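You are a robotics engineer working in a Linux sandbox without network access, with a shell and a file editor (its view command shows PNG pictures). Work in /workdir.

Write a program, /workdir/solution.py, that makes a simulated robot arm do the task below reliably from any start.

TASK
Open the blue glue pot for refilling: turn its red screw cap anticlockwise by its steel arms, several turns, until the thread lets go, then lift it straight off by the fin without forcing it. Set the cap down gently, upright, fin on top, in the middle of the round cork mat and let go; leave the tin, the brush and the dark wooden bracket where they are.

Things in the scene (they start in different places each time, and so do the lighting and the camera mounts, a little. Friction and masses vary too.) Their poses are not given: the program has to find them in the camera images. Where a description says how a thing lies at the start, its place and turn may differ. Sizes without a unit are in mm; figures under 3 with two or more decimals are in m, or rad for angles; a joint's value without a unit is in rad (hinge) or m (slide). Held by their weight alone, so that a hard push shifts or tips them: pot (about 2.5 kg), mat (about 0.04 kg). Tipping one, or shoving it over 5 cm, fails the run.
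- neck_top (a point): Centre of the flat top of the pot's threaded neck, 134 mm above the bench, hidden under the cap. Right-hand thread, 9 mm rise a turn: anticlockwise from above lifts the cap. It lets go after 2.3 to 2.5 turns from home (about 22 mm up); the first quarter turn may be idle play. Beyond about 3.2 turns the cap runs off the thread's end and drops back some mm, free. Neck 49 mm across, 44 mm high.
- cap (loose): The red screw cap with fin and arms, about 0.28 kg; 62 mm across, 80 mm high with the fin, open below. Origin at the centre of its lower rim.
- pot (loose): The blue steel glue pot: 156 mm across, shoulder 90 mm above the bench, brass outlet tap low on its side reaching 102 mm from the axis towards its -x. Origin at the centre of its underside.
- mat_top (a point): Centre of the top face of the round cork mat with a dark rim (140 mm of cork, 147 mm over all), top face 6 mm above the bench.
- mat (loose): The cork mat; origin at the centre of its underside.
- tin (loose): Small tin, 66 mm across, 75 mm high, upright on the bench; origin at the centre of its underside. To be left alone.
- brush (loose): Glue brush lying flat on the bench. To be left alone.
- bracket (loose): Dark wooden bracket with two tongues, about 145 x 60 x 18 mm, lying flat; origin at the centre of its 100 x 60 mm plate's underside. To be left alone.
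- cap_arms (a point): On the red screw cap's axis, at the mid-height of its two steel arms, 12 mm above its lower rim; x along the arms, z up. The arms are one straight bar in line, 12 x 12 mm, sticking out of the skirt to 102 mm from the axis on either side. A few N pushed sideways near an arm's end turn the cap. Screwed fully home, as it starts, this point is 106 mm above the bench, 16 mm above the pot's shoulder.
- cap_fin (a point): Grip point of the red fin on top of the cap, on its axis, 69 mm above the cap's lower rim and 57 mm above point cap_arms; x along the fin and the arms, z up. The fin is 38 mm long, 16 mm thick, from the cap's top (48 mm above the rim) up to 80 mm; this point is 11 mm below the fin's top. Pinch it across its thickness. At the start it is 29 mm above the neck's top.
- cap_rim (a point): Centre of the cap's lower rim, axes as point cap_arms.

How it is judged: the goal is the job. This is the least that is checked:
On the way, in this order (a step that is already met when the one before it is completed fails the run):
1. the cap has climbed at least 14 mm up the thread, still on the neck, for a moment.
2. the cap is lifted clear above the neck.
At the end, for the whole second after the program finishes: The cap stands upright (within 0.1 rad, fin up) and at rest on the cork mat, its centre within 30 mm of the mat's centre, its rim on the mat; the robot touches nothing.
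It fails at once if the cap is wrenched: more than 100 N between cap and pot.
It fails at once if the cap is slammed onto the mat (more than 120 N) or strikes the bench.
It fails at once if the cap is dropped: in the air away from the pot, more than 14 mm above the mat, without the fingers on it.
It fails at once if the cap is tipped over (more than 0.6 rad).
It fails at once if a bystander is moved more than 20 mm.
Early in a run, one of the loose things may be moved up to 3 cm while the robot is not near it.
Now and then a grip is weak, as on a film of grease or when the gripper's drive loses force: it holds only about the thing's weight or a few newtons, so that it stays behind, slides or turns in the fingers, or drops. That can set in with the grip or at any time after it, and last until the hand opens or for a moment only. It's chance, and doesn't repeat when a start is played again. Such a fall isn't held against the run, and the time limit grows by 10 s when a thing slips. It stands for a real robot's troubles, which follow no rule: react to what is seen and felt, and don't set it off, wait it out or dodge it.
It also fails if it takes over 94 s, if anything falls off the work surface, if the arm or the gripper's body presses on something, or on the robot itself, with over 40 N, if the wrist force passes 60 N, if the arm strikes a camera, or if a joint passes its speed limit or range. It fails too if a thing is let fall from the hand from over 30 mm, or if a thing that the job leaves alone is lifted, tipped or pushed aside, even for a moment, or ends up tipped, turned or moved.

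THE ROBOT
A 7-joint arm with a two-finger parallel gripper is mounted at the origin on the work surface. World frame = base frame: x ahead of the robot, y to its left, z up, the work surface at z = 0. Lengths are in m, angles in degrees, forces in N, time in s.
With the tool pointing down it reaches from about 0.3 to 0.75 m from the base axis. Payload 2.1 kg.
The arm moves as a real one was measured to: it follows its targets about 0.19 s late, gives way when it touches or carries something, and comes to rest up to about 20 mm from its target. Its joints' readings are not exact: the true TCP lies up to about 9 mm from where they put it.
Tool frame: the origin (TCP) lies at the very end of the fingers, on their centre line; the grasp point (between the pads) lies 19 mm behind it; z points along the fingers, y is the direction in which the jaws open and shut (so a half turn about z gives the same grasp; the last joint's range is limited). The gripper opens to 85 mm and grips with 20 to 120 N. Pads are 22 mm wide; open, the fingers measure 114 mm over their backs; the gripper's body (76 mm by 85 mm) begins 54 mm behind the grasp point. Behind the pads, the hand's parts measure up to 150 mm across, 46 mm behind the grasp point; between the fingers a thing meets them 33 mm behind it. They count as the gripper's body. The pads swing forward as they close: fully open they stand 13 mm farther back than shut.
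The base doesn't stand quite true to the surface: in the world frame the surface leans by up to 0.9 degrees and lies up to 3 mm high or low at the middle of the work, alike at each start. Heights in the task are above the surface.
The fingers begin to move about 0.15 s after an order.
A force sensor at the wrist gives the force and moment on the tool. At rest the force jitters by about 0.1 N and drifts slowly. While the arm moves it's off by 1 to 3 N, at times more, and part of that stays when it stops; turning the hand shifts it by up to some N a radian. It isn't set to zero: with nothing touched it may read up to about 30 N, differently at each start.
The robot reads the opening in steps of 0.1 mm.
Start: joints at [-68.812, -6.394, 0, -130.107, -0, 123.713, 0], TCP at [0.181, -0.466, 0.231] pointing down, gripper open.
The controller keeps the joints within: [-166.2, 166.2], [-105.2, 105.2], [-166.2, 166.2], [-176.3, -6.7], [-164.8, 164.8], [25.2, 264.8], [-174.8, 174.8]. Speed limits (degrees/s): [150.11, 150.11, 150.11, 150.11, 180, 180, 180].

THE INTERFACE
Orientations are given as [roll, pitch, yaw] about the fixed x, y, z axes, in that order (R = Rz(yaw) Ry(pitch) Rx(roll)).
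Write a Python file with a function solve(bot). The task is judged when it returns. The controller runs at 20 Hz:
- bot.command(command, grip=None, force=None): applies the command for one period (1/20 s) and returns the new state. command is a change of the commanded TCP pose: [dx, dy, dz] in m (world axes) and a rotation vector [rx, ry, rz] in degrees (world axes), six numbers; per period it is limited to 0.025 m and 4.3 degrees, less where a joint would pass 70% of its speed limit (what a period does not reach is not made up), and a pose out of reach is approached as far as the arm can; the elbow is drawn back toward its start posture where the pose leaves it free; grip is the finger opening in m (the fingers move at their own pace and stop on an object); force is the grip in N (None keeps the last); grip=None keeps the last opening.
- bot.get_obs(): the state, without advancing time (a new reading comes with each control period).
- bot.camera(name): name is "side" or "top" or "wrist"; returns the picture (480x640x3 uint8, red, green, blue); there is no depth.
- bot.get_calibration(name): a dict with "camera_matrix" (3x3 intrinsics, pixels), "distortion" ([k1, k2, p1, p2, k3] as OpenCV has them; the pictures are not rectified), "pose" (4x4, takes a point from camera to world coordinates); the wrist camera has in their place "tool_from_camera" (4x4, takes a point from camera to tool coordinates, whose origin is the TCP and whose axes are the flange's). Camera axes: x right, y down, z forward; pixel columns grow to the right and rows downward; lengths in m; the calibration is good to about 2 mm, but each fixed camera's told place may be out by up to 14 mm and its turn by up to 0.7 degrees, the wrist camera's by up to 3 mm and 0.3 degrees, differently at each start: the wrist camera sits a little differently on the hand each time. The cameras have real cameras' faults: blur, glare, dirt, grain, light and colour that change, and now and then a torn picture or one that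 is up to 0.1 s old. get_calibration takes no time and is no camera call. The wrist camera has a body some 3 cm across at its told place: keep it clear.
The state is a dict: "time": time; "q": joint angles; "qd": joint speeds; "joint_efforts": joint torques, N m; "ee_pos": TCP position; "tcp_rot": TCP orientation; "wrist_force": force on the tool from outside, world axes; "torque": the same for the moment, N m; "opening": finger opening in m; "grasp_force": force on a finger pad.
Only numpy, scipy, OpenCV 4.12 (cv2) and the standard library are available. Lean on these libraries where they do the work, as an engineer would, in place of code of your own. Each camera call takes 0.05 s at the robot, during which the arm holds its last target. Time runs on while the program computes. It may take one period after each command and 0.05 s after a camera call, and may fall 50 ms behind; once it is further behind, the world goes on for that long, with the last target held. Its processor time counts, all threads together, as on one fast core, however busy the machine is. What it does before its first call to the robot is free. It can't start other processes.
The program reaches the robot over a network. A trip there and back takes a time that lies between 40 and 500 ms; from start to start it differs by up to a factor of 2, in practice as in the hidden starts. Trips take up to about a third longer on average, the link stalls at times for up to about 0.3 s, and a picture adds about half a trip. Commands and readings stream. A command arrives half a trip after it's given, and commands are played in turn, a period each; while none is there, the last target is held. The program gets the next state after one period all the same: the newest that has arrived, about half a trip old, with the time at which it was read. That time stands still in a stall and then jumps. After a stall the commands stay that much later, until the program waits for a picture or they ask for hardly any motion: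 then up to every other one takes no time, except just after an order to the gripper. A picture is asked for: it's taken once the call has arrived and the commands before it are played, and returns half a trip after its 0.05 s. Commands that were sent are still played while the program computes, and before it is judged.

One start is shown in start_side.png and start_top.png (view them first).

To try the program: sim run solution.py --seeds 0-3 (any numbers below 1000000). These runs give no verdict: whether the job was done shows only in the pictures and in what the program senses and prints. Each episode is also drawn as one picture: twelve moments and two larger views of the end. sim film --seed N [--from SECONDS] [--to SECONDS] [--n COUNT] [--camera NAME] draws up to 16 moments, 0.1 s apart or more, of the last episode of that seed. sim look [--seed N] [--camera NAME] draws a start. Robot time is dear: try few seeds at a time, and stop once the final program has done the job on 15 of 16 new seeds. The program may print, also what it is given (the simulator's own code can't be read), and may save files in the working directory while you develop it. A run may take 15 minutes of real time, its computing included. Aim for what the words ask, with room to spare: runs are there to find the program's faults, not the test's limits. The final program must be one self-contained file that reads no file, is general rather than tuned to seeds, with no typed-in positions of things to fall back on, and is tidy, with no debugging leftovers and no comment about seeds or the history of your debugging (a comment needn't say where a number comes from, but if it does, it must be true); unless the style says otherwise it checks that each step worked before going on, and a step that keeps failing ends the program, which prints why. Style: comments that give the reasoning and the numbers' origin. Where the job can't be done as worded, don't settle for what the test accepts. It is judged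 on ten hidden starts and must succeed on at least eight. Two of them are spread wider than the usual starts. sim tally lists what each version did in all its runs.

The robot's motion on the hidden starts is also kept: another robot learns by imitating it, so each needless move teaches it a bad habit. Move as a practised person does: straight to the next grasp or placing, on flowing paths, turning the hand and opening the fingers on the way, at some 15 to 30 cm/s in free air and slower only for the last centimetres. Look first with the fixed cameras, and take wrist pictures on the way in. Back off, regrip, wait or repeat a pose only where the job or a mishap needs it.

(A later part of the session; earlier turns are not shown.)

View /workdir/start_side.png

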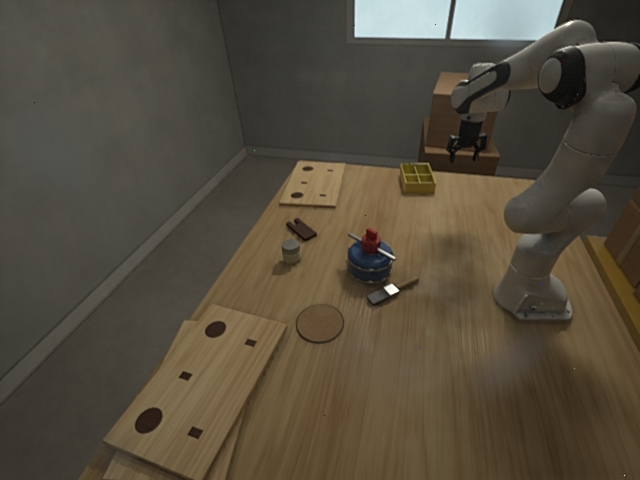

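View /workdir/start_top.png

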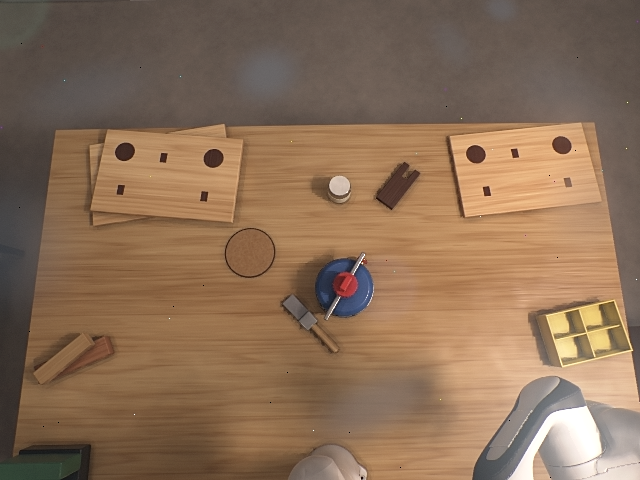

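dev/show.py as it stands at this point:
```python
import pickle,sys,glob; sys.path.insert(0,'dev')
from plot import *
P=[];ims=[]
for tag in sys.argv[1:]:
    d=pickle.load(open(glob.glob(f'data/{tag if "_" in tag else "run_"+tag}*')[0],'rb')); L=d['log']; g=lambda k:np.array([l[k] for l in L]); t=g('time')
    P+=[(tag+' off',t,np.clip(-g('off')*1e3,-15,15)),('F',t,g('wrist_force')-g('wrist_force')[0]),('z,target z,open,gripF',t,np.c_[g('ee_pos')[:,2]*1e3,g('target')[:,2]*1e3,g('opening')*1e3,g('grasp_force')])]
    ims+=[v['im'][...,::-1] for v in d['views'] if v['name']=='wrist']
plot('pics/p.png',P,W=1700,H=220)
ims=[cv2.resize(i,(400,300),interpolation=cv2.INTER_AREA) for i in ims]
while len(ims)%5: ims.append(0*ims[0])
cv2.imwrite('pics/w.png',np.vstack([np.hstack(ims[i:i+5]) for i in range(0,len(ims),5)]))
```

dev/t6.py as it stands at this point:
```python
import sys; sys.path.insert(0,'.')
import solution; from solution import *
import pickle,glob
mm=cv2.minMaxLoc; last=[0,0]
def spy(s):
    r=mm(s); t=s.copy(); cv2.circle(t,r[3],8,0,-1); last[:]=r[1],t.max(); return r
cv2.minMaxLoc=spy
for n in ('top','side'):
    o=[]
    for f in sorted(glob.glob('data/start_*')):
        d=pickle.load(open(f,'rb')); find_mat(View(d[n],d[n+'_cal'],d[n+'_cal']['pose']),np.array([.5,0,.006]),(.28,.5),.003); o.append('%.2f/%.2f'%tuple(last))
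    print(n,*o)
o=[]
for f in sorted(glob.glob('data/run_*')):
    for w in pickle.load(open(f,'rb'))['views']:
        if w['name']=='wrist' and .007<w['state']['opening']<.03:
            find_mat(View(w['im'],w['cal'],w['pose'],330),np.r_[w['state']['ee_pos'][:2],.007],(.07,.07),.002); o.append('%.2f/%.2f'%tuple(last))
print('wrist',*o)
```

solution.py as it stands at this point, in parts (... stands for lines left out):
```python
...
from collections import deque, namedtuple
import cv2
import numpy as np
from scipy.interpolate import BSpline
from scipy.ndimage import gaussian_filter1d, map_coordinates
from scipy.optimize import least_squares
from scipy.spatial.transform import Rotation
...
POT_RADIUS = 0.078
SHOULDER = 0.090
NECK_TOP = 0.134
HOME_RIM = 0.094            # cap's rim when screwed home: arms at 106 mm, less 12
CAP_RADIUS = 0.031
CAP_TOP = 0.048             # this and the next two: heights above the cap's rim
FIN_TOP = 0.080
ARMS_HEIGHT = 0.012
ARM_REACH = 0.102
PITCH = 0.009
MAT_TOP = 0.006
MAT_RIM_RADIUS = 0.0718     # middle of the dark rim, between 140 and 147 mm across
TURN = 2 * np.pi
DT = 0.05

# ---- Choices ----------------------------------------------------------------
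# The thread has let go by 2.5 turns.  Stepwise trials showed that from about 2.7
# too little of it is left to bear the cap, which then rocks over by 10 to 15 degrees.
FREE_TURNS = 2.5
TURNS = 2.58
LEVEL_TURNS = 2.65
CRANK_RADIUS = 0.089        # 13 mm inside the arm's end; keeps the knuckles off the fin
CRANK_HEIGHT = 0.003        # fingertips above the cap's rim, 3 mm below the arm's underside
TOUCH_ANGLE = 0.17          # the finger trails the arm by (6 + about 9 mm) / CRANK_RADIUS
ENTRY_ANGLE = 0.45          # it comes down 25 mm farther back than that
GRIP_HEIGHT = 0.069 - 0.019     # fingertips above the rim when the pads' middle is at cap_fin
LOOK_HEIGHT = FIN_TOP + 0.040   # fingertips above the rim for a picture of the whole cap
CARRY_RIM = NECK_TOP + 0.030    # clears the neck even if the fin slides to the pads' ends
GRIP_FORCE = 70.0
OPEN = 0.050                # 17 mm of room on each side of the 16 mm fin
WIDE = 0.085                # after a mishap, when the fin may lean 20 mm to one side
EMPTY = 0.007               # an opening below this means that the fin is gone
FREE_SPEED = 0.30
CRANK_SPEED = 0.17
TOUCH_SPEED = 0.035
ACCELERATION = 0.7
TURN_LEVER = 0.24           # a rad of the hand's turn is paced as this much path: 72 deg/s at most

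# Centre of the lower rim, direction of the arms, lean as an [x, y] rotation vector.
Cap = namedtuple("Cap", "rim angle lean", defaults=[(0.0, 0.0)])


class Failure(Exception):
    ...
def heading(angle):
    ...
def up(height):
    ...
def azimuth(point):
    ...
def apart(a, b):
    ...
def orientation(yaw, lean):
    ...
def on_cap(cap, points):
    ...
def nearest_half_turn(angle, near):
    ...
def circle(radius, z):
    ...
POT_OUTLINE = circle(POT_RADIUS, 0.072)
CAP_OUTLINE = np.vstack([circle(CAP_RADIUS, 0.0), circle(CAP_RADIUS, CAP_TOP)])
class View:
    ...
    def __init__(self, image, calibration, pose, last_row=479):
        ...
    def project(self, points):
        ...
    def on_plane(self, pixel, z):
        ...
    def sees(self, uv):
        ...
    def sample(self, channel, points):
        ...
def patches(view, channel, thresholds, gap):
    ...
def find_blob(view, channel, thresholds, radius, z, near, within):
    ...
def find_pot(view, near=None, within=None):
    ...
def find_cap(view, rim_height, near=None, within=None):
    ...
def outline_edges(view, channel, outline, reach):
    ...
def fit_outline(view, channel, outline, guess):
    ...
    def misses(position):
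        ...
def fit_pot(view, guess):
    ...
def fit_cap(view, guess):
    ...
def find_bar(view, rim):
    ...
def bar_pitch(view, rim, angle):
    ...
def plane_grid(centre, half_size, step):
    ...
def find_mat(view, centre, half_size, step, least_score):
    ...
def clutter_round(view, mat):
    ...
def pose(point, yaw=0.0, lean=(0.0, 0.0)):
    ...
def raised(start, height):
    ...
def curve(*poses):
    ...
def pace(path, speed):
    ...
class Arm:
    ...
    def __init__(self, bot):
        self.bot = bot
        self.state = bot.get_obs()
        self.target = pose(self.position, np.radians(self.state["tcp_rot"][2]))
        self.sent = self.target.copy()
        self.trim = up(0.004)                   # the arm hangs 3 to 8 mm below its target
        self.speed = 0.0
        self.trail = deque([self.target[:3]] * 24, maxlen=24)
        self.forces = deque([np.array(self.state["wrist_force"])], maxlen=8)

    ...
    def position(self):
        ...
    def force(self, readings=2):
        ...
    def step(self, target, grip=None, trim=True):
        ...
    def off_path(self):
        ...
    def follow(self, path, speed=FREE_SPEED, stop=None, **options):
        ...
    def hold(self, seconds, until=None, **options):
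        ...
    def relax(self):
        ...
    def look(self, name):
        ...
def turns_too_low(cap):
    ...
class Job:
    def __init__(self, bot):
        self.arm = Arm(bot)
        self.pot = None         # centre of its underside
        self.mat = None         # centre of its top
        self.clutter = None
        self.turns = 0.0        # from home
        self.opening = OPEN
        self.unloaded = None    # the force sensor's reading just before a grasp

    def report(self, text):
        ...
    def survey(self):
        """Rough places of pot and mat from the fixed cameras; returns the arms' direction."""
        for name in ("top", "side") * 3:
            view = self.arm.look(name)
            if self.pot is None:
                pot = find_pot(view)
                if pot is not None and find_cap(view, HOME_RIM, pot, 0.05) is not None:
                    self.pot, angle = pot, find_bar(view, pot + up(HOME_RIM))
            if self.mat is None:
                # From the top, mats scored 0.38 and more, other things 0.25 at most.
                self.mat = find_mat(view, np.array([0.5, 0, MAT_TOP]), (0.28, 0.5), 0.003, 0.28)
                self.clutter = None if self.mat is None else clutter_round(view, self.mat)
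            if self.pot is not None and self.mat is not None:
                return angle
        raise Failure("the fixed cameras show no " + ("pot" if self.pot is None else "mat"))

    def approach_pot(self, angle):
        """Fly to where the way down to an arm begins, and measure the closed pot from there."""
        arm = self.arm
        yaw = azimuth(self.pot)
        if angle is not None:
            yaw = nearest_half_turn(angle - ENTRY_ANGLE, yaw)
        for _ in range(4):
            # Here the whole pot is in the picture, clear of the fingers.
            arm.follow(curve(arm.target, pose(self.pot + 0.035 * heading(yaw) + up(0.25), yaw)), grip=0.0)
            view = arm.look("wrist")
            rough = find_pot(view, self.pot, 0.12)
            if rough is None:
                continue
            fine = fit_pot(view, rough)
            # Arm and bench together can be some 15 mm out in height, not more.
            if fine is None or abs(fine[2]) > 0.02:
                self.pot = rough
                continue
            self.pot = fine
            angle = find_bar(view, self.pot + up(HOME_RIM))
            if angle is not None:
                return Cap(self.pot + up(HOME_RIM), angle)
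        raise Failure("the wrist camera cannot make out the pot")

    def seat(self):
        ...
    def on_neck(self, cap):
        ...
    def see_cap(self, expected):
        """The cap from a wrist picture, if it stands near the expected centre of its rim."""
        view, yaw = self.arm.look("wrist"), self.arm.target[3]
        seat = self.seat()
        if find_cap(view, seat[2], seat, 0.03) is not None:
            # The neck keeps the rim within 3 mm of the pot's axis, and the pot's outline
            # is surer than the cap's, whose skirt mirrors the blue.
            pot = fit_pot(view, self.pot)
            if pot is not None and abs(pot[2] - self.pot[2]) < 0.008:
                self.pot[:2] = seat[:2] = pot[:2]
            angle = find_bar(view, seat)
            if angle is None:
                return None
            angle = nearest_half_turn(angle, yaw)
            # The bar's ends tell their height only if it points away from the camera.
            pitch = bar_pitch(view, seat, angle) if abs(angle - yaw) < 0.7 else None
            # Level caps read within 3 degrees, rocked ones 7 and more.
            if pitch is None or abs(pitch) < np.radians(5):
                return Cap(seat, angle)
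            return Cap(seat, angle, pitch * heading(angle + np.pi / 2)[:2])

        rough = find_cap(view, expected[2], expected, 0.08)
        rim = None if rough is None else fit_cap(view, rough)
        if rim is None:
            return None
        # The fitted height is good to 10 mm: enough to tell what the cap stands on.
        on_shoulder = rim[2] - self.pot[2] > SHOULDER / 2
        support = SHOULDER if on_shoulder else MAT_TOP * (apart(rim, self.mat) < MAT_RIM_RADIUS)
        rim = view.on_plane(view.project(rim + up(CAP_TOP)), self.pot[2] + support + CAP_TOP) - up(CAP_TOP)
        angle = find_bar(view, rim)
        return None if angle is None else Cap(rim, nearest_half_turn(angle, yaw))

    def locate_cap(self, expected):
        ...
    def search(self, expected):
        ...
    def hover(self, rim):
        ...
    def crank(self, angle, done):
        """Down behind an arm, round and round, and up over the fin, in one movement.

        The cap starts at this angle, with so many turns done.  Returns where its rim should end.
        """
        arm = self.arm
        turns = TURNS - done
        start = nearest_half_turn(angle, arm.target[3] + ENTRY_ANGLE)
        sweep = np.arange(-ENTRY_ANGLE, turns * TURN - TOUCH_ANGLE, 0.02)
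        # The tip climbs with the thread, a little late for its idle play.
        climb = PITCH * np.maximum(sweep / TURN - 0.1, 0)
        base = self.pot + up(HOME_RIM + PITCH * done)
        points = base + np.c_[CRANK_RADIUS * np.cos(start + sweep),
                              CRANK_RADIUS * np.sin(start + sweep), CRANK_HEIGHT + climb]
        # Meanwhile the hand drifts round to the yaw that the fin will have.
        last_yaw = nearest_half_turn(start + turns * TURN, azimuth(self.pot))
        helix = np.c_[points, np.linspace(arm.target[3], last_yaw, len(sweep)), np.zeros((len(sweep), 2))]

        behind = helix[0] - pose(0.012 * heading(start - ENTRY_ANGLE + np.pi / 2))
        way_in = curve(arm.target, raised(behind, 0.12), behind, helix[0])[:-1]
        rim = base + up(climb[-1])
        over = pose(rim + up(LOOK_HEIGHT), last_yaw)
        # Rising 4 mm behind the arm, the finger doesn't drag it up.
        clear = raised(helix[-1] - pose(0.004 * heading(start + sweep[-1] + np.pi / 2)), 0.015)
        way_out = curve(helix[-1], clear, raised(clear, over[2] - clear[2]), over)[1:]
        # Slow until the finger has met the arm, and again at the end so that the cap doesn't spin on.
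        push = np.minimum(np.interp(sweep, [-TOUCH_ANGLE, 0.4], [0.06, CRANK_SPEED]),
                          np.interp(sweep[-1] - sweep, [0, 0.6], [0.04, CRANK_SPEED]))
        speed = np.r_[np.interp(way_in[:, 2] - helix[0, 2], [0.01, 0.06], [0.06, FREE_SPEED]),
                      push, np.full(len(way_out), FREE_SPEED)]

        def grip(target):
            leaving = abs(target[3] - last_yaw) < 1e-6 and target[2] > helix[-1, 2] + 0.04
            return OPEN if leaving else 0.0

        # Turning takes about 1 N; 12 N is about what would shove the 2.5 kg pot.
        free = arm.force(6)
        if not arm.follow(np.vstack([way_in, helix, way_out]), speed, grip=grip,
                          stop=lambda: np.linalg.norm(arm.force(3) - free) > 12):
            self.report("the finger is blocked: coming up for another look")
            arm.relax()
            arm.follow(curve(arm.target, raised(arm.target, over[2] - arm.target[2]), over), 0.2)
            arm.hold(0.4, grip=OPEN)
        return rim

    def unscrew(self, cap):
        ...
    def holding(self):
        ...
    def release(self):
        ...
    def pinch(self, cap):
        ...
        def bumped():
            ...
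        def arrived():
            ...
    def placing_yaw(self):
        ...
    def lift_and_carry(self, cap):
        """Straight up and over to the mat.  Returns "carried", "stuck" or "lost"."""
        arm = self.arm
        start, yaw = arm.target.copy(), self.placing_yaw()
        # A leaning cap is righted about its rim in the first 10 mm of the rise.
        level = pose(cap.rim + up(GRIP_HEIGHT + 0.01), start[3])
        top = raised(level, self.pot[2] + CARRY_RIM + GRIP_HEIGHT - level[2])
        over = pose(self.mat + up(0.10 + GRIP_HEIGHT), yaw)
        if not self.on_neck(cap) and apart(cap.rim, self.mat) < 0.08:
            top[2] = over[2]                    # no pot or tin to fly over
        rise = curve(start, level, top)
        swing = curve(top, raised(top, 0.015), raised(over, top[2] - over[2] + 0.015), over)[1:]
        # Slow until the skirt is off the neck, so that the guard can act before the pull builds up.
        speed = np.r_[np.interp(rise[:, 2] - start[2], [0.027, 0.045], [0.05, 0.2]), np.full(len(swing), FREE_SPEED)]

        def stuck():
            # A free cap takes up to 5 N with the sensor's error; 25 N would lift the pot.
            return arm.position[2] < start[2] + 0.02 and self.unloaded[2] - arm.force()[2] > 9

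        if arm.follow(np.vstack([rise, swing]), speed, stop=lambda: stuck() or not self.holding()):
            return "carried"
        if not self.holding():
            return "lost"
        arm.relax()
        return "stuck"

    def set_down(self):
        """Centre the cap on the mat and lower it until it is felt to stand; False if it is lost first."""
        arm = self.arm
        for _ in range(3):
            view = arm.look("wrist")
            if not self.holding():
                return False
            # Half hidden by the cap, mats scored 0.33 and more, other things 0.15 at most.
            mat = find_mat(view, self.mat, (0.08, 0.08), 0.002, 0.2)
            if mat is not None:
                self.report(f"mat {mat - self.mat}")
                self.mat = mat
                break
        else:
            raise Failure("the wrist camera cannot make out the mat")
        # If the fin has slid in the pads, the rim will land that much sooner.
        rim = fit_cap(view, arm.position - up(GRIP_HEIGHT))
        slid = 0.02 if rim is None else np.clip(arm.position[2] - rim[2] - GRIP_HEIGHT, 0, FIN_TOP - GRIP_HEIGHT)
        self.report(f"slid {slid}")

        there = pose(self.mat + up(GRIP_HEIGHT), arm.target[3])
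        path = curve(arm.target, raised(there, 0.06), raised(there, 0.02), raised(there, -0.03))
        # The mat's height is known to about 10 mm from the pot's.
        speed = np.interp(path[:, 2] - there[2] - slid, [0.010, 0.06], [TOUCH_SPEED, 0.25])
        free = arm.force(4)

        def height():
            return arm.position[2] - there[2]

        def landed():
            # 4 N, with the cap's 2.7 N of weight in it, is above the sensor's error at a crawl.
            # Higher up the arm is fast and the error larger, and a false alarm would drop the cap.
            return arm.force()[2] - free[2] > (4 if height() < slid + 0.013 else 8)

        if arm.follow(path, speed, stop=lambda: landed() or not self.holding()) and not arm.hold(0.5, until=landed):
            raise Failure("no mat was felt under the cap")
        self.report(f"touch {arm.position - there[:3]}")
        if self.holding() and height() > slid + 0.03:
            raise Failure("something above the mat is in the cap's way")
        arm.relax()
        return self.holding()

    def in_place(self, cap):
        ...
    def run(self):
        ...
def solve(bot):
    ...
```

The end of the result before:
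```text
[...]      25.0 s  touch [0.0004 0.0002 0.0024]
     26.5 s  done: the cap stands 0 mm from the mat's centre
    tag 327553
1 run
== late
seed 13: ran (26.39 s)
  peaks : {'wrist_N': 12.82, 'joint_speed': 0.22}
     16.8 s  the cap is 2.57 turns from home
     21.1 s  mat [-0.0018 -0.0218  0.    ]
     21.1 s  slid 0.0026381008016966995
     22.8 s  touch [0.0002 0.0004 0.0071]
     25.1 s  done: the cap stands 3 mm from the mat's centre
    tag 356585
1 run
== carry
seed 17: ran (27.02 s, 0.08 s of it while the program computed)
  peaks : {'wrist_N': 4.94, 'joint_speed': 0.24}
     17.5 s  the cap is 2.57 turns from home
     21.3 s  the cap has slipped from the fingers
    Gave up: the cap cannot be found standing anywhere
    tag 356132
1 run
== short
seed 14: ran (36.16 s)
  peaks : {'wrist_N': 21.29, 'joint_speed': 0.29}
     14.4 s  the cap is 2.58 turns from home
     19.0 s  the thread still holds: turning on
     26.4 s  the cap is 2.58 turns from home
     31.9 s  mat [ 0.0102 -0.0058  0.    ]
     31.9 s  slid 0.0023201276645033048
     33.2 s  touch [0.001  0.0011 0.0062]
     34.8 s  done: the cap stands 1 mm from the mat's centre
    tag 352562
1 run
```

```bash
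cd /workdir; python3 dev/show.py fcarry_356132 flate_356585; python3 - <<'E'
import pickle,numpy as np
L=pickle.load(open('data/fshort_352562.pkl','rb'))['log']; f0=L[0]['wrist_force'][2]
for l in L:
    if 16.5<l['time']<18.3: print(round(l['time'],2),round(l['target'][2]*1e3,1),round(l['sent'][2]*1e3,1),round(l['ee_pos'][2]*1e3,1),round(l['wrist_force'][2]-f0,1))
E
```

View /workdir/pics/w.png

```text
16.51 177.2 176.5 170.7 1.6
16.57 179.7 178.9 170.7 1.7
16.62 182.1 181.4 170.7 1.7
16.67 184.6 183.8 170.7 1.4
16.72 187.0 186.3 170.7 0.5
16.76 189.5 188.8 170.9 -0.4
16.82 191.9 191.2 171.1 -2.1
16.86 194.4 193.7 171.2 -2.7
16.92 196.9 196.2 171.7 -2.7
16.97 200.3 199.6 172.2 -3.0
17.02 205.3 204.6 172.5 -3.3
17.06 210.8 210.1 172.9 -5.0
17.12 214.7 213.9 173.2 -9.1
17.17 216.9 216.2 173.2 -9.8
17.22 173.2 195.2 173.3 -11.8
17.27 173.2 173.5 173.5 -14.3
17.31 173.2 172.5 173.6 -17.2
17.37 173.2 172.5 173.8 -20.0
17.38 173.2 172.5 173.8 -20.6
17.38 173.2 172.5 173.8 -20.6
17.52 173.2 172.5 173.2 -5.5
17.57 173.2 172.5 172.1 -2.6
17.62 173.2 172.5 170.9 -0.7
17.67 173.2 172.5 170.4 -0.2
17.72 174.1 173.3 170.3 -0.1
17.76 176.6 176.1 170.5 0.1
17.82 180.7 180.5 170.6 -0.1
17.87 186.5 186.6 170.6 -0.2
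17.91 194.0 194.3 170.6 -0.0
17.97 203.1 203.7 170.6 -0.1
18.01 213.4 214.3 170.6 -0.1
18.07 222.5 223.7 170.8 -0.3
18.12 230.0 231.4 171.3 -0.6
18.17 235.8 237.4 172.5 -1.1
18.22 239.9 241.6 175.0 -1.1
18.26 242.4 244.0 178.2 -1.5
```

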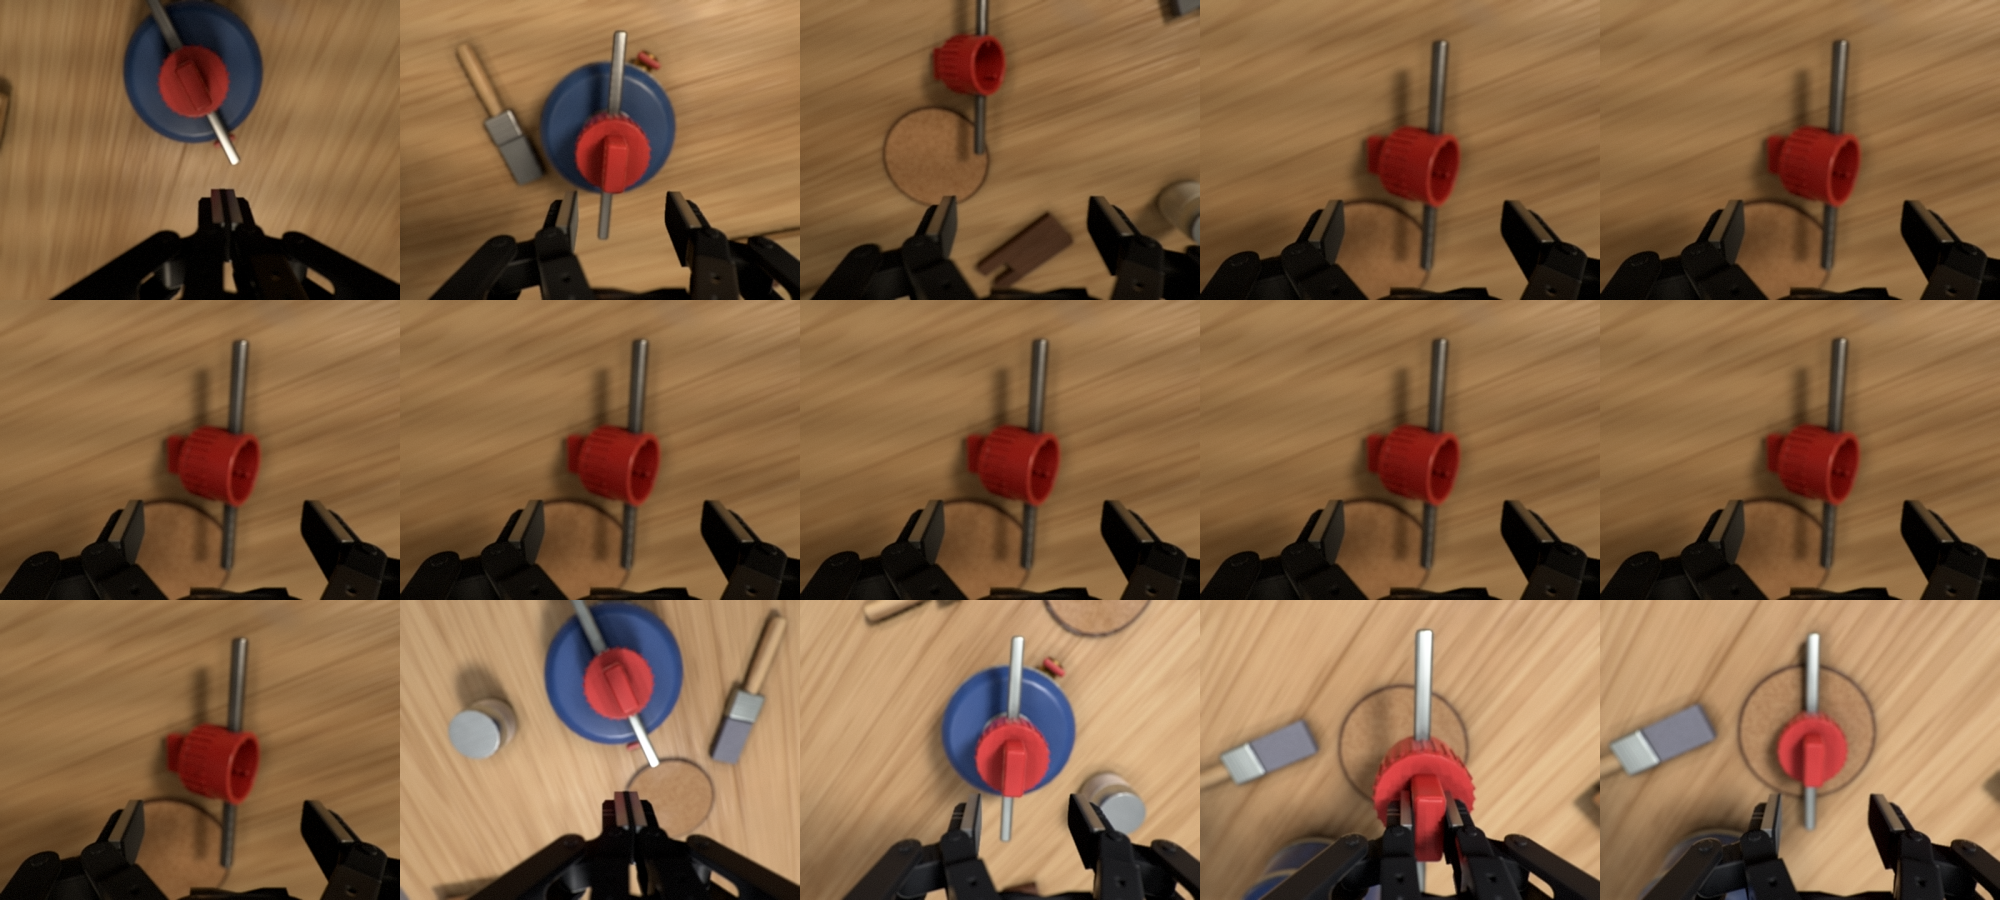

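```bash
cd /workdir; python3 - <<'E'
exec(open('dev/ed.py').read())
rep("[0.027, 0.045], [0.05, 0.2]),","[0.038, 0.055], [0.05, 0.2]),\n                     ")
rep("        # Slow until the skirt is off the neck, so that the guard can act before the pull builds up.\n",
"        # Slow until the skirt is off the neck (17 mm, plus the 20 mm by which the arm trails\n        # its target), so that the guard can act before a pull builds up.\n")
between("    def set_down","        # If the fin has slid",'''    def sight_mat(self):
        """Measure the mat from above, since it may have been moved; returns the picture."""
        arm = self.arm
        for attempt in range(3):
            if attempt:                         # a mat that lies far ahead is hidden by the cap
                arm.follow(curve(arm.target, arm.target + pose(0.035 * heading(arm.target[3]) + up(0.04))))
            view = arm.look("wrist")
            # Half hidden by the cap, mats scored 0.33 and more, other things 0.15 at most.
            mat = find_mat(view, self.mat, (0.08, 0.08), 0.002, 0.2)
            if mat is not None:
                self.mat = mat
                return view
        raise Failure("the wrist camera cannot make out the mat")

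    def set_down(self):
        """Centre the cap on the mat and lower it until it is felt to stand; False if it is lost first."""
        arm = self.arm
        view = self.sight_mat()
        if not self.holding():
            return False
''')
rep('        self.report(f"slid {slid}")\n','')
rep('        self.report(f"touch {arm.position - there[:3]}")\n','')
rep('''            arm.follow(curve(arm.target, pose(self.pot + 0.035 * heading(yaw) + up(0.25), yaw)), grip=0.0)
''','''            there = pose(self.pot + 0.035 * heading(yaw) + up(0.25), yaw)
            # Bow the line outwards if it would pass near the 0.3 m inner limit of reach.
            midway = (arm.target + there) / 2
            midway[:2] *= max(1, 0.38 / np.hypot(*midway[:2]))
            arm.follow(curve(arm.target, midway, there), grip=0.0)
''')
rep("rocked ones 7 and more","rocked ones 5 to 14")
rep("# the arm hangs 3 to 8 mm below its target","# the arm was seen to hang 3 to 10 mm low")
rep("# Turning takes about 1 N; 12 N is about what would shove the 2.5 kg pot.","# Turning takes about 1 N; 12 N would shove the 2.5 kg pot at a friction of 0.5.")
between("# The thread has let go","CRANK_RADIUS =",'''FREE_TURNS = 2.5            # the thread has let go by then, says the task sheet
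LEVEL_TURNS = 2.65          # measured: from about 2.7 the loose cap rocks over by 10 to 15 degrees
TURNS = 2.58                # midway between the two
''')
rep('''FREE_SPEED = 0.30
CRANK_SPEED = 0.17
TOUCH_SPEED = 0.035
ACCELERATION = 0.7
''','''FREE_SPEED = 0.30
CRANK_SPEED = 0.17          # the arm then holds the circle to within 10 mm
TOUCH_SPEED = 0.035         # 10 mm of overrun, about 10 N, in the 0.3 s that a stop takes
ACCELERATION = 0.7          # 7 % of g: adds little to the load on the grip
''')
rep("GRIP_FORCE = 70.0\n","GRIP_FORCE = 70.0           # mid-range; 25 times the cap's weight\n")
rep("        self.clutter = None\n        self.turns","        self.clutter = None     # round the mat, by direction\n        self.turns")
rep("        self.opening = OPEN\n","        self.opening = OPEN     # for the next grasp\n")
rep("# The neck keeps the rim within 3 mm","# The neck keeps the rim within some 4 mm")
save()
E
awk 'length>118{print FILENAME": "FNR}' solution.py; sed -n '1,/^# Motion/p' solution.py
```

```bash
cd /workdir; sim run solution.py --seeds 100-107 | grep -v -e printed: | sed 's/(forces smoothed.*limit)//'
```

```text
solution.py: 457
"""Unscrew the glue pot's cap and stand it on the cork mat.

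The shut fingers push one steel arm round like a crank, so the whole thread is
undone in one stroke, with no regrip.  Then the fin is pinched, the cap is
lifted under a force guard, carried over and set down by touch.

The fixed cameras (up to 3 cm out at the bench) only lead the hand to a thing.
Every contact is aimed from a wrist picture, which shares the arm's own errors
and so cancels them.  Lengths are in m, angles in rad, forces in N.
"""
from collections import deque, namedtuple

import cv2
import numpy as np
from scipy.interpolate import BSpline
from scipy.ndimage import gaussian_filter1d, map_coordinates
from scipy.optimize import least_squares
from scipy.spatial.transform import Rotation

cv2.setNumThreads(1)        # all threads count against the control period

# ---- Sizes from the task sheet ----------------------------------------------
POT_RADIUS = 0.078
SHOULDER = 0.090
NECK_TOP = 0.134
HOME_RIM = 0.094            # cap's rim when screwed home: arms at 106 mm, less 12
CAP_RADIUS = 0.031
CAP_TOP = 0.048             # this and the next two: heights above the cap's rim
FIN_TOP = 0.080
ARMS_HEIGHT = 0.012
ARM_REACH = 0.102
PITCH = 0.009
MAT_TOP = 0.006
MAT_RIM_RADIUS = 0.0718     # middle of the dark rim, between 140 and 147 mm across
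TURN = 2 * np.pi
DT = 0.05

# ---- Choices ----------------------------------------------------------------
FREE_TURNS = 2.5            # the thread has let go by then, says the task sheet
LEVEL_TURNS = 2.65          # measured: from about 2.7 the loose cap rocks over by 10 to 15 degrees
TURNS = 2.58                # midway between the two
CRANK_RADIUS = 0.089        # 13 mm inside the arm's end; keeps the knuckles off the fin
CRANK_HEIGHT = 0.003        # fingertips above the cap's rim, 3 mm below the arm's underside
TOUCH_ANGLE = 0.17          # the finger trails the arm by (6 + about 9 mm) / CRANK_RADIUS
ENTRY_ANGLE = 0.45          # it comes down 25 mm farther back than that
GRIP_HEIGHT = 0.069 - 0.019     # fingertips above the rim when the pads' middle is at cap_fin
LOOK_HEIGHT = FIN_TOP + 0.040   # fingertips above the rim for a picture of the whole cap
CARRY_RIM = NECK_TOP + 0.030    # clears the neck even if the fin slides to the pads' ends
GRIP_FORCE = 70.0           # mid-range; 25 times the cap's weight
OPEN = 0.050                # 17 mm of room on each side of the 16 mm fin
WIDE = 0.085                # after a mishap, when the fin may lean 20 mm to one side
EMPTY = 0.007               # an opening below this means that the fin is gone
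FREE_SPEED = 0.30
CRANK_SPEED = 0.17          # the arm then holds the circle to within 10 mm
TOUCH_SPEED = 0.035         # 10 mm of overrun, about 10 N, in the 0.3 s that a stop takes
ACCELERATION = 0.7          # 7 % of g: adds little to the load on the grip
TURN_LEVER = 0.24           # a rad of the hand's turn is paced as this much path: 72 deg/s at most

# Centre of the lower rim, direction of the arms, lean as an [x, y] rotation vector.
Cap = namedtuple("Cap", "rim angle lean", defaults=[(0.0, 0.0)])


class Failure(Exception):
    """A step that cannot be completed; the text says why."""


def heading(angle):
    return np.array([np.cos(angle), np.sin(angle), 0.0])


def up(height):
    return np.array([0.0, 0.0, height])


def azimuth(point):
    return np.arctan2(point[1], point[0])


def apart(a, b):
    """Distance along the bench."""
    return np.hypot(a[0] - b[0], a[1] - b[1])


def orientation(yaw, lean):
    return Rotation.from_rotvec([*lean, 0]) * Rotation.from_rotvec([0, 0, yaw])


def on_cap(cap, points):
    """World place of points given in the cap's own frame."""
    return cap.rim + orientation(cap.angle, cap.lean).apply(points)


def nearest_half_turn(angle, near):
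    """The bar and the jaws are both the same after half a turn."""
    return near + (angle - near + np.pi / 2) % np.pi - np.pi / 2


# =============================================================================
# Vision
# =============================================================================

def circle(radius, z):
    a = np.linspace(0, TURN, 72, endpoint=False)
    return np.c_[radius * np.cos(a), radius * np.sin(a), np.full(len(a), z)]


# From above, the pot's blue ends below its rounded shoulder, about 72 mm up.
POT_OUTLINE = circle(POT_RADIUS, 0.072)
CAP_OUTLINE = np.vstack([circle(CAP_RADIUS, 0.0), circle(CAP_RADIUS, CAP_TOP)])


class View:
    """One picture with the camera's pose in the world."""

    def __init__(self, image, calibration, pose, last_row=479):
        self.K = np.array(calibration["camera_matrix"], float)
        self.distortion = np.array(calibration["distortion"], float)
        self.pose = np.array(pose, float)
        self.last_row = last_row
        self.rgb = cv2.GaussianBlur(image, (0, 0), 0.8).astype(np.float32)
        r, g, b = cv2.split(self.rgb)
        # Colour as a share of brightness holds from dim to overexposed light.
        self.total = r + g + b + 25
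        self.blue = (b - r) / self.total
        self.red = (r - g - np.abs(g - b)) / self.total     # about 0 for wood and cork

    def project(self, points):
        """Pixels of world points (any array shape), by OpenCV's lens model."""
        c = (points - self.pose[:3, 3]) @ self.pose[:3, :3]
        x, y = c[..., 0] / c[..., 2], c[..., 1] / c[..., 2]
        k1, k2, p1, p2, k3 = self.distortion
        rr = x * x + y * y
        gain = 1 + rr * (k1 + rr * (k2 + rr * k3))
        u = x * gain + 2 * p1 * x * y + p2 * (rr + 2 * x * x)
        v = y * gain + 2 * p2 * x * y + p1 * (rr + 2 * y * y)
        return np.stack([u, v], -1) * np.diag(self.K)[:2] + self.K[:2, 2]

    def on_plane(self, pixel, z):
        """The point at height z that is seen at a pixel."""
        n = cv2.undistortPoints(np.reshape(pixel, (1, 1, 2)).astype(float), self.K, self.distortion)
        ray = self.pose[:3, :3] @ np.append(n.ravel(), 1)
        return self.pose[:3, 3] + ray * (z - self.pose[2, 3]) / ray[2]

    def sees(self, uv):
        return (uv[..., 0] > 2) & (uv[..., 0] < 637) & (uv[..., 1] > 2) & (uv[..., 1] < self.last_row)

    def sample(self, channel, points):
        """A channel's values at a 2-D array of world points, and which are in sight."""
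        uv = self.project(points).astype(np.float32)
        values = cv2.remap(channel, uv, None, cv2.INTER_LINEAR, borderMode=cv2.BORDER_REPLICATE)
        return values, self.sees(uv)


def patches(view, channel, thresholds, gap):
    """Moments of the convex hulls of a channel's patches, bridging gaps of so many pixels."""
    for threshold in thresholds:
        mask = (channel[:view.last_row] > threshold).astype(np.uint8)
        mask = cv2.morphologyEx(mask, cv2.MORPH_OPEN, np.ones((3, 3)))
        mask = cv2.morphologyEx(mask, cv2.MORPH_CLOSE, np.ones((gap, gap)))
        for contour in cv2.findContours(mask, cv2.RETR_EXTERNAL, cv2.CHAIN_APPROX_SIMPLE)[0]:
            yield cv2.moments(cv2.convexHull(contour))


def find_blob(view, channel, thresholds, radius, z, near, within):
    """Centre, at height z, of the patch in reach whose size best suits a disc of this radius."""
    best, best_misfit = None, np.log(3)
    # The 12 mm bar cuts the pot's patch in two.
    gap = int(0.02 * view.K[0, 0] / (view.pose[2, 3] - z)) | 1
    for m in patches(view, channel, thresholds, gap):
        if m["m00"] < 60:
            continue
        point = view.on_plane([m["m10"] / m["m00"], m["m01"] / m["m00"]], z)
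        in_reach = 0.25 < np.hypot(*point[:2]) < 0.85 and point[0] > 0.15
        if not in_reach or (near is not None and apart(point, near) > within):
            continue
        pixels = radius * view.K[0, 0] / np.linalg.norm(point - view.pose[:3, 3])
        misfit = abs(np.log(m["m00"] / (np.pi * pixels ** 2)))
        if misfit < best_misfit:
            best, best_misfit = point, misfit
    return best


def find_pot(view, near=None, within=None):
    """Rough centre of the pot's underside.  Of two thresholds, the lower is for glare."""
    middle = 0.065
    point = find_blob(view, view.blue, (0.04, 0.12), POT_RADIUS, middle, near, within)
    return None if point is None else point - up(middle)


def find_cap(view, rim_height, near=None, within=None):
    """Rough centre of the cap's rim, if it is at about this height."""
    middle = 0.04
    point = find_blob(view, view.red, (0.08, 0.2), CAP_RADIUS, rim_height + middle, near, within)
    return None if point is None else point - up(middle)


def outline_edges(view, channel, outline, reach):
    """Where the channel falls off fastest across a shape's silhouette.

    Returns those pixels, their outward normals, and how many points were in sight.
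    """
    hull = cv2.convexHull(view.project(outline).astype(np.float32))[:, 0].astype(float)
    tangent = np.roll(hull, -1, 0) - np.roll(hull, 1, 0)
    normal = tangent[:, ::-1] * [1, -1] / np.linalg.norm(tangent, axis=1, keepdims=True)
    offsets = np.arange(-reach, reach + 0.1, 0.5)
    grid = (hull[:, None] + offsets[:, None] * normal[:, None]).astype(np.float32)
    profile = cv2.remap(channel, grid, None, cv2.INTER_LINEAR, borderMode=cv2.BORDER_REPLICATE)
    fall = -gaussian_filter1d(profile, 2, axis=1, order=1)
    peak, strength = fall.argmax(1), fall.max(1)
    edge = hull + offsets[peak, None] * normal
    good = (view.sees(edge) & (peak > 0) & (peak < len(offsets) - 1)
            & (strength > max(0.002, 0.3 * np.percentile(strength, 75))))
    return edge[good], normal[good], view.sees(hull).sum()


def fit_outline(view, channel, outline, guess):
    """Position of an upright shape of known size from its silhouette; the size gives the height.

    Returns None unless half of the silhouette in sight lies within 2 pixels of an edge.
    """
    def misses(position):
        return (edge * normal).sum(1) - (view.project(outline + position) @ normal.T).max(0)

    position = guess
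    for reach, loss in ((24, "soft_l1"), (12, "cauchy"), (6, "cauchy")):
        edge, normal, in_sight = outline_edges(view, channel, outline + position, reach)
        if len(edge) < 12:
            return None
        fit = least_squares(misses, position, loss=loss, x_scale=0.001, ftol=1e-2, max_nfev=12)
        position = fit.x
    return position if np.sum(np.abs(fit.fun) < 2) >= max(15, in_sight / 2) else None


def fit_pot(view, guess):
    # Clipped, so that shading within the blue makes no edges.
    return fit_outline(view, np.clip(view.blue, -0.12, 0.12), POT_OUTLINE, guess)


def fit_cap(view, guess):
    # Clipped likewise, at a level that follows the red's strength, which glare can halve.
    level = 0.6 * np.median(view.sample(view.red, guess + circle(0.02, CAP_TOP)[None])[0])
    if level < 0.03:
        return None
    return fit_outline(view, np.clip(view.red / level, 0, 1) / 4, CAP_OUTLINE, guess)


def find_bar(view, rim):
    """Direction of the arms: the line through the cap that is unlike the ground on both sides."""
    angles = np.radians(np.arange(180.0))
    along = np.arange(0.040, 0.099, 0.003)
    along = np.r_[-along, along]
    direction = np.c_[np.cos(angles), np.sin(angles), np.zeros(180)][:, None]
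    line = rim + up(ARMS_HEIGHT + 0.003) + along[:, None] * direction
    aside = 0.011 * np.cross([0, 0, 1], direction)
    # Steel is neutral, while the pot is blue and the bench and the mat are orange.
    tint = np.abs(view.blue)
    middle, seen = view.sample(tint, line)
    left, right = (view.sample(tint, line + side * aside)[0] for side in (1, -1))
    contrast = np.clip(np.minimum(left, right) - middle, -0.1, 0.1) * seen
    score = gaussian_filter1d(contrast.sum(1) / np.maximum(seen.sum(1), 12), 1.5, mode="wrap")
    return angles[score.argmax()] if score.max() > 0.012 else None


def bar_pitch(view, rim, angle):
    """How steeply the arms dip towards the given direction; None if their ends don't show.

    The ends lie on two known rays, a known length apart, about a midpoint of known height.
    """
    centre = rim + up(ARMS_HEIGHT + 0.006)
    along = np.arange(0.065, 0.135, 0.0005)
    across = np.array([-0.014, -0.012, -0.002, 0.002, 0.012, 0.014])
    channels = np.dstack([4 * view.blue, np.log(view.total)])
    rays = []
    for direction in (angle, angle + np.pi):
        line = centre + along[:, None] * heading(direction)
        colour = view.sample(channels, line[:, None] + across[:, None] * heading(direction + np.pi / 2))[0]
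        left, middle, right = colour.reshape(len(along), 3, 2, 2).mean(2).transpose(1, 0, 2)
        unlike = np.minimum(np.linalg.norm(middle - left, axis=1), np.linalg.norm(middle - right, axis=1))
        # The end is where the middle of the strip stops differing from its sides.
        level = np.percentile(unlike, 80) / 2
        end = np.cumsum(np.minimum(unlike, 2 * level) - level).argmax()
        # Over the grey tin or brush the steel fades out early, so only an end over wood counts.
        if level < 0.08 or not 8 < end < len(along) - 16 or middle[end + 8:end + 16, 0].mean() > -0.12:
            return None
        rays.append(line[end] - view.pose[:3, 3])
    dips = np.linspace(-0.027, 0.027, 55)[:, None]
    spans = np.linalg.norm(rays[0] * (1 - dips / rays[0][2]) - rays[1] * (1 + dips / rays[1][2]), axis=1)
    # On level caps the bevelled bar measures 201 mm this way.
    return np.arcsin(dips[np.abs(spans - 0.201).argmin(), 0] / ARM_REACH)


def plane_grid(centre, half_size, step):
    x, y = (np.arange(-h, h, step) for h in half_size)
    return centre + np.stack(np.meshgrid(x, y, [0.0], indexing="ij"), -1)[:, :, 0]


def find_mat(view, centre, half_size, step, least_score):
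    """Centre of the mat's top: a thin dark ring of known size in a flattened view of the bench."""
    grid = plane_grid(centre, np.add(half_size, MAT_RIM_RADIUS + 0.01), step)
    shade, seen = view.sample(np.log(view.total), grid)
    # The pot is nearly the mat's size and has dark lines round it; leave it and the cap out.
    painted = (view.sample(view.blue, grid)[0] > 0.04) | (view.sample(view.red, grid)[0] > 0.25)
    seen &= cv2.dilate(painted.astype(np.uint8), np.ones((7, 7))) == 0
    width = int(0.012 / step) | 1
    groove = cv2.morphologyEx(cv2.GaussianBlur(shade, (0, 0), 0.6), cv2.MORPH_BLACKHAT, np.ones((width, width)))
    # The limit makes a whole faint ring count for more than a piece of something black.
    groove = np.minimum(groove, 0.25) / 0.25 * seen
    n = int((MAT_RIM_RADIUS + 0.01) / step)
    distance = step * np.hypot(*np.mgrid[-n:n + 1, -n:n + 1])
    ring, cork = (np.exp(-((distance - r) / 0.0025) ** 2) for r in (MAT_RIM_RADIUS, MAT_RIM_RADIUS - 0.01))
    kernel = (ring / ring.sum() - cork / cork.sum()).astype(np.float32)
    score = cv2.matchTemplate(groove.astype(np.float32), kernel, cv2.TM_CCORR)
    _, best, _, (column, row) = cv2.minMaxLoc(score)
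    return grid[row + n, column + n] if best > least_score else None


def clutter_round(view, mat):
    """For each degree of the arms' direction, how much lies under their ends beside the mat.

    Boards and handles are as brown as the bench, so things are known by their edges.
    """
    step, half = 0.003, 0.18
    colour = np.log(view.sample(view.rgb, plane_grid(mat, (half, half), step))[0] + 10)
    colour = cv2.GaussianBlur(colour, (0, 0), 1.0)
    slope = np.sqrt((cv2.Sobel(colour, -1, 1, 0) ** 2 + cv2.Sobel(colour, -1, 0, 1) ** 2).sum(2))
    # The wood's grain sets the level of what is no edge.
    edges = np.clip(slope / np.median(slope) / 3 - 1, 0, 1)
    # From beyond the mat's own rim to 50 mm past the arms' ends, since the mat may yet be moved.
    radii = np.arange(0.090, ARM_REACH + 0.05, step)[:, None]
    angles = np.radians(np.arange(360.0))
    cells = (half + radii * np.array([np.cos(angles), np.sin(angles)])[:, None]) / step
    occupied = np.average(map_coordinates(edges, cells, order=1), axis=0, weights=np.linspace(3, 0.5, len(radii)))
    return gaussian_filter1d(occupied[:180] + occupied[180:], 14, mode="wrap")


# =============================================================================
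# Motion.  A pose is [x, y, z, yaw, lean about x, lean about y]; at no lean the
```

```text
seed 100: ran (24.17 s, 0.07 s of it while the program computed)
  peaks : {'wrist_N': 9.06, 'joint_speed': 0.27}
     15.0 s  the cap is 2.59 turns from home
     22.8 s  done: the cap stands 1 mm from the mat's centre
seed 101: ran (26.22 s, 0.06 s of it while the program computed)
  peaks : {'wrist_N': 11.36, 'joint_speed': 0.32}
     16.9 s  the cap is 2.59 turns from home
     24.9 s  done: the cap stands 1 mm from the mat's centre
seed 102: ran (26.54 s, 0.07 s of it while the program computed)
  peaks : {'wrist_N': 7.02, 'joint_speed': 0.36}
     17.3 s  the cap is 2.58 turns from home
     25.2 s  done: the cap stands 1 mm from the mat's centre
seed 103: ran (26.07 s, 0.07 s of it while the program computed)
  peaks : {'wrist_N': 8.58, 'joint_speed': 0.25}
     16.9 s  the cap is 2.59 turns from home
     24.7 s  done: the cap stands 2 mm from the mat's centre
seed 104: ran (24.72 s, 0.05 s of it while the program computed)
  peaks : {'wrist_N': 5.82, 'joint_speed': 0.27}
     15.3 s  the cap is 2.59 turns from home
     23.4 s  done: the cap stands 1 mm from the mat's centre
seed 105: ran (26.09 s, 0.07 s of it while the program computed)
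  peaks : {'wrist_N': 6.89, 'joint_speed': 0.29}
     16.6 s  the cap is 2.59 turns from home
     24.8 s  done: the cap stands 3 mm from the mat's centre
seed 106: ran (25.63 s, 0.05 s of it while the program computed)
  peaks : {'wrist_N': 7.0, 'joint_speed': 0.28}
     16.5 s  the cap is 2.59 turns from home
     24.3 s  done: the cap stands 2 mm from the mat's centre
seed 107: ran (24.98 s, 0.07 s of it while the program computed)
  peaks : {'wrist_N': 9.31, 'joint_speed': 0.22}
     16.1 s  the cap is 2.57 turns from home
     23.7 s  done: the cap stands 3 mm from the mat's centre
seed 100 drawn, picture: /workdir/pics/film_54_100.png
seed 101 drawn, picture: /workdir/pics/film_54_101.png
seed 102 drawn, picture: /workdir/pics/film_54_102.png
seed 103 drawn, picture: /workdir/pics/film_54_103.png
seed 104 drawn, picture: /workdir/pics/film_54_104.png
seed 105 drawn, picture: /workdir/pics/film_54_105.png
seed 106 drawn, picture: /workdir/pics/film_54_106.png
seed 107 drawn, picture: /workdir/pics/film_54_107.png
8 run
```

View /workdir/pics/film_54_101.png

```bash
cd /workdir; sed -n 455,458p solution.py; grep -n -A3 "Slow until the skirt" solution.py; python3 - <<'E'
import pickle,glob,numpy as np
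from scipy.spatial.transform import Rotation as R
np.set_printoptions(precision=2,suppress=True)
rows=[]
for f in sorted(glob.glob('data/run_*')+glob.glob('data/fbehind*')+glob.glob('data/fover*')+glob.glob('data/fshort*')):
    L=pickle.load(open(f,'rb'))['log']; k=[i for i,l in enumerate(L) if l['grasp_force']>40 and l['ee_pos'][2]<.1]
    if not k: continue
    k=k[:k.index(next((a for a,b in zip(k,k[1:]) if b-a>3),k[-1]))+1]
    F=np.array([L[i]['wrist_force'] for i in k]);T=np.array([L[i]['torque'] for i in k]); c=np.argmax(F[:,2]-np.median(F[:8,2])>3.5)
    Rz=R.from_euler('z',-L[k[-1]]['tcp_rot'][2],degrees=True)
    dF=Rz.apply(F[c+1:-1].mean(0)-F[max(0,c-8):c-1].mean(0)); dT=Rz.apply(T[c+1:-1].mean(0)-T[max(0,c-8):c-1].mean(0)); rows.append((f[5:-4],dF,dT))
A=np.array([[r[1][1]] for r in rows]); Lz=np.linalg.lstsq(A,[r[2][0] for r in rows],rcond=None)[0][0]; print('lever z',Lz)
for n,F,T in rows: print(n,F,T,'contact along bar mm %.0f'%(-(T[1]+Lz*F[0])/F[2]*1e3))
E
```

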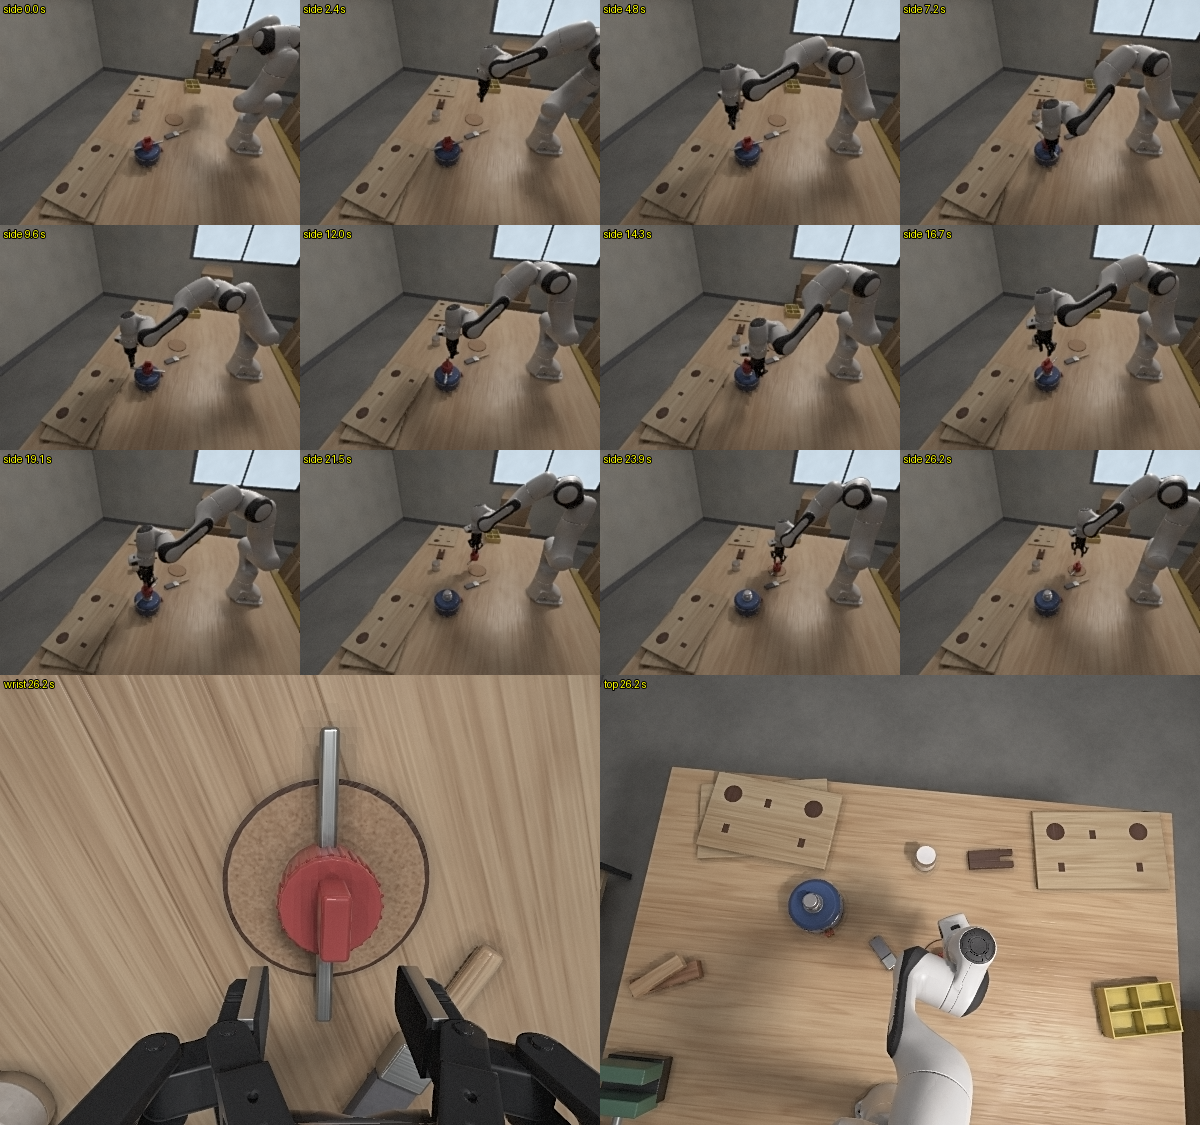

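```text
            # A picture's age is known to 0.1 s at best.  Ask for it when the arm is
            # about to arrive: it will then have all but stopped at the exposure.
            self.hold(0.8, until=lambda: self.speed < 0.05 and np.linalg.norm(self.position - self.target[:3]) < 0.012)
        calibration = self.bot.get_calibration(name)
743:        # Slow until the skirt is off the neck (17 mm, plus the 20 mm by which the arm trails
744-        # its target), so that the guard can act before a pull builds up.
745-        speed = np.r_[np.interp(rise[:, 2] - start[2], [0.038, 0.055], [0.05, 0.2]),
746-                      np.full(len(swing), FREE_SPEED)]
lever z 0.26732116370881165
fbehind_327553 [-1.03 -0.65  5.05] [-0.17  0.28  0.01] contact along bar mm 0
fbehind_338068 [0.63 0.76 4.48] [ 0.23 -0.19  0.01] contact along bar mm 4
fover_334252 [-0.69  1.78  5.52] [ 0.57  0.29 -0.02] contact along bar mm -20
fshort_352562 [-2.    0.96  6.98] [ 0.13  0.64 -0.04] contact along bar mm -14
run_313440 [0.5  1.22 5.2 ] [ 0.29 -0.24  0.03] contact along bar mm 21
run_318454 [-1.54  0.01  5.37] [ 0.04  0.48 -0.03] contact along bar mm -12
run_321152 [-1.12  1.07  5.28] [0.31 0.29 0.01] contact along bar mm 2
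run_325007 [-1.28  0.49  5.47] [ 0.14  0.38 -0.01] contact along bar mm -7
run_332705 [-1.24 -1.55  5.72] [-0.36  0.34  0.01] contact along bar mm -2
run_336690 [-0.17  1.5   5.09] [ 0.34  0.14 -0.  ] contact along bar mm -18
run_337912 [-1.82 -1.27  8.89] [-0.31  0.92  0.06] contact along bar mm -49
run_346063 [-1.3   2.62  9.79] [ 0.7   0.56 -0.04] contact along bar mm -22
run_348799 [-0.91  1.57  5.35] [ 0.45  0.29 -0.  ] contact along bar mm -9
run_354343 [-1.23 -0.03  5.81] [-0.26  0.47 -0.01] contact along bar mm -24
run_356215 [-0.98  0.05  4.33] [ 0.   -0.03 -0.  ] contact along bar mm 66
run_359846 [-1.53 -1.23  6.78] [-0.42  0.42  0.  ] contact along bar mm -2
```

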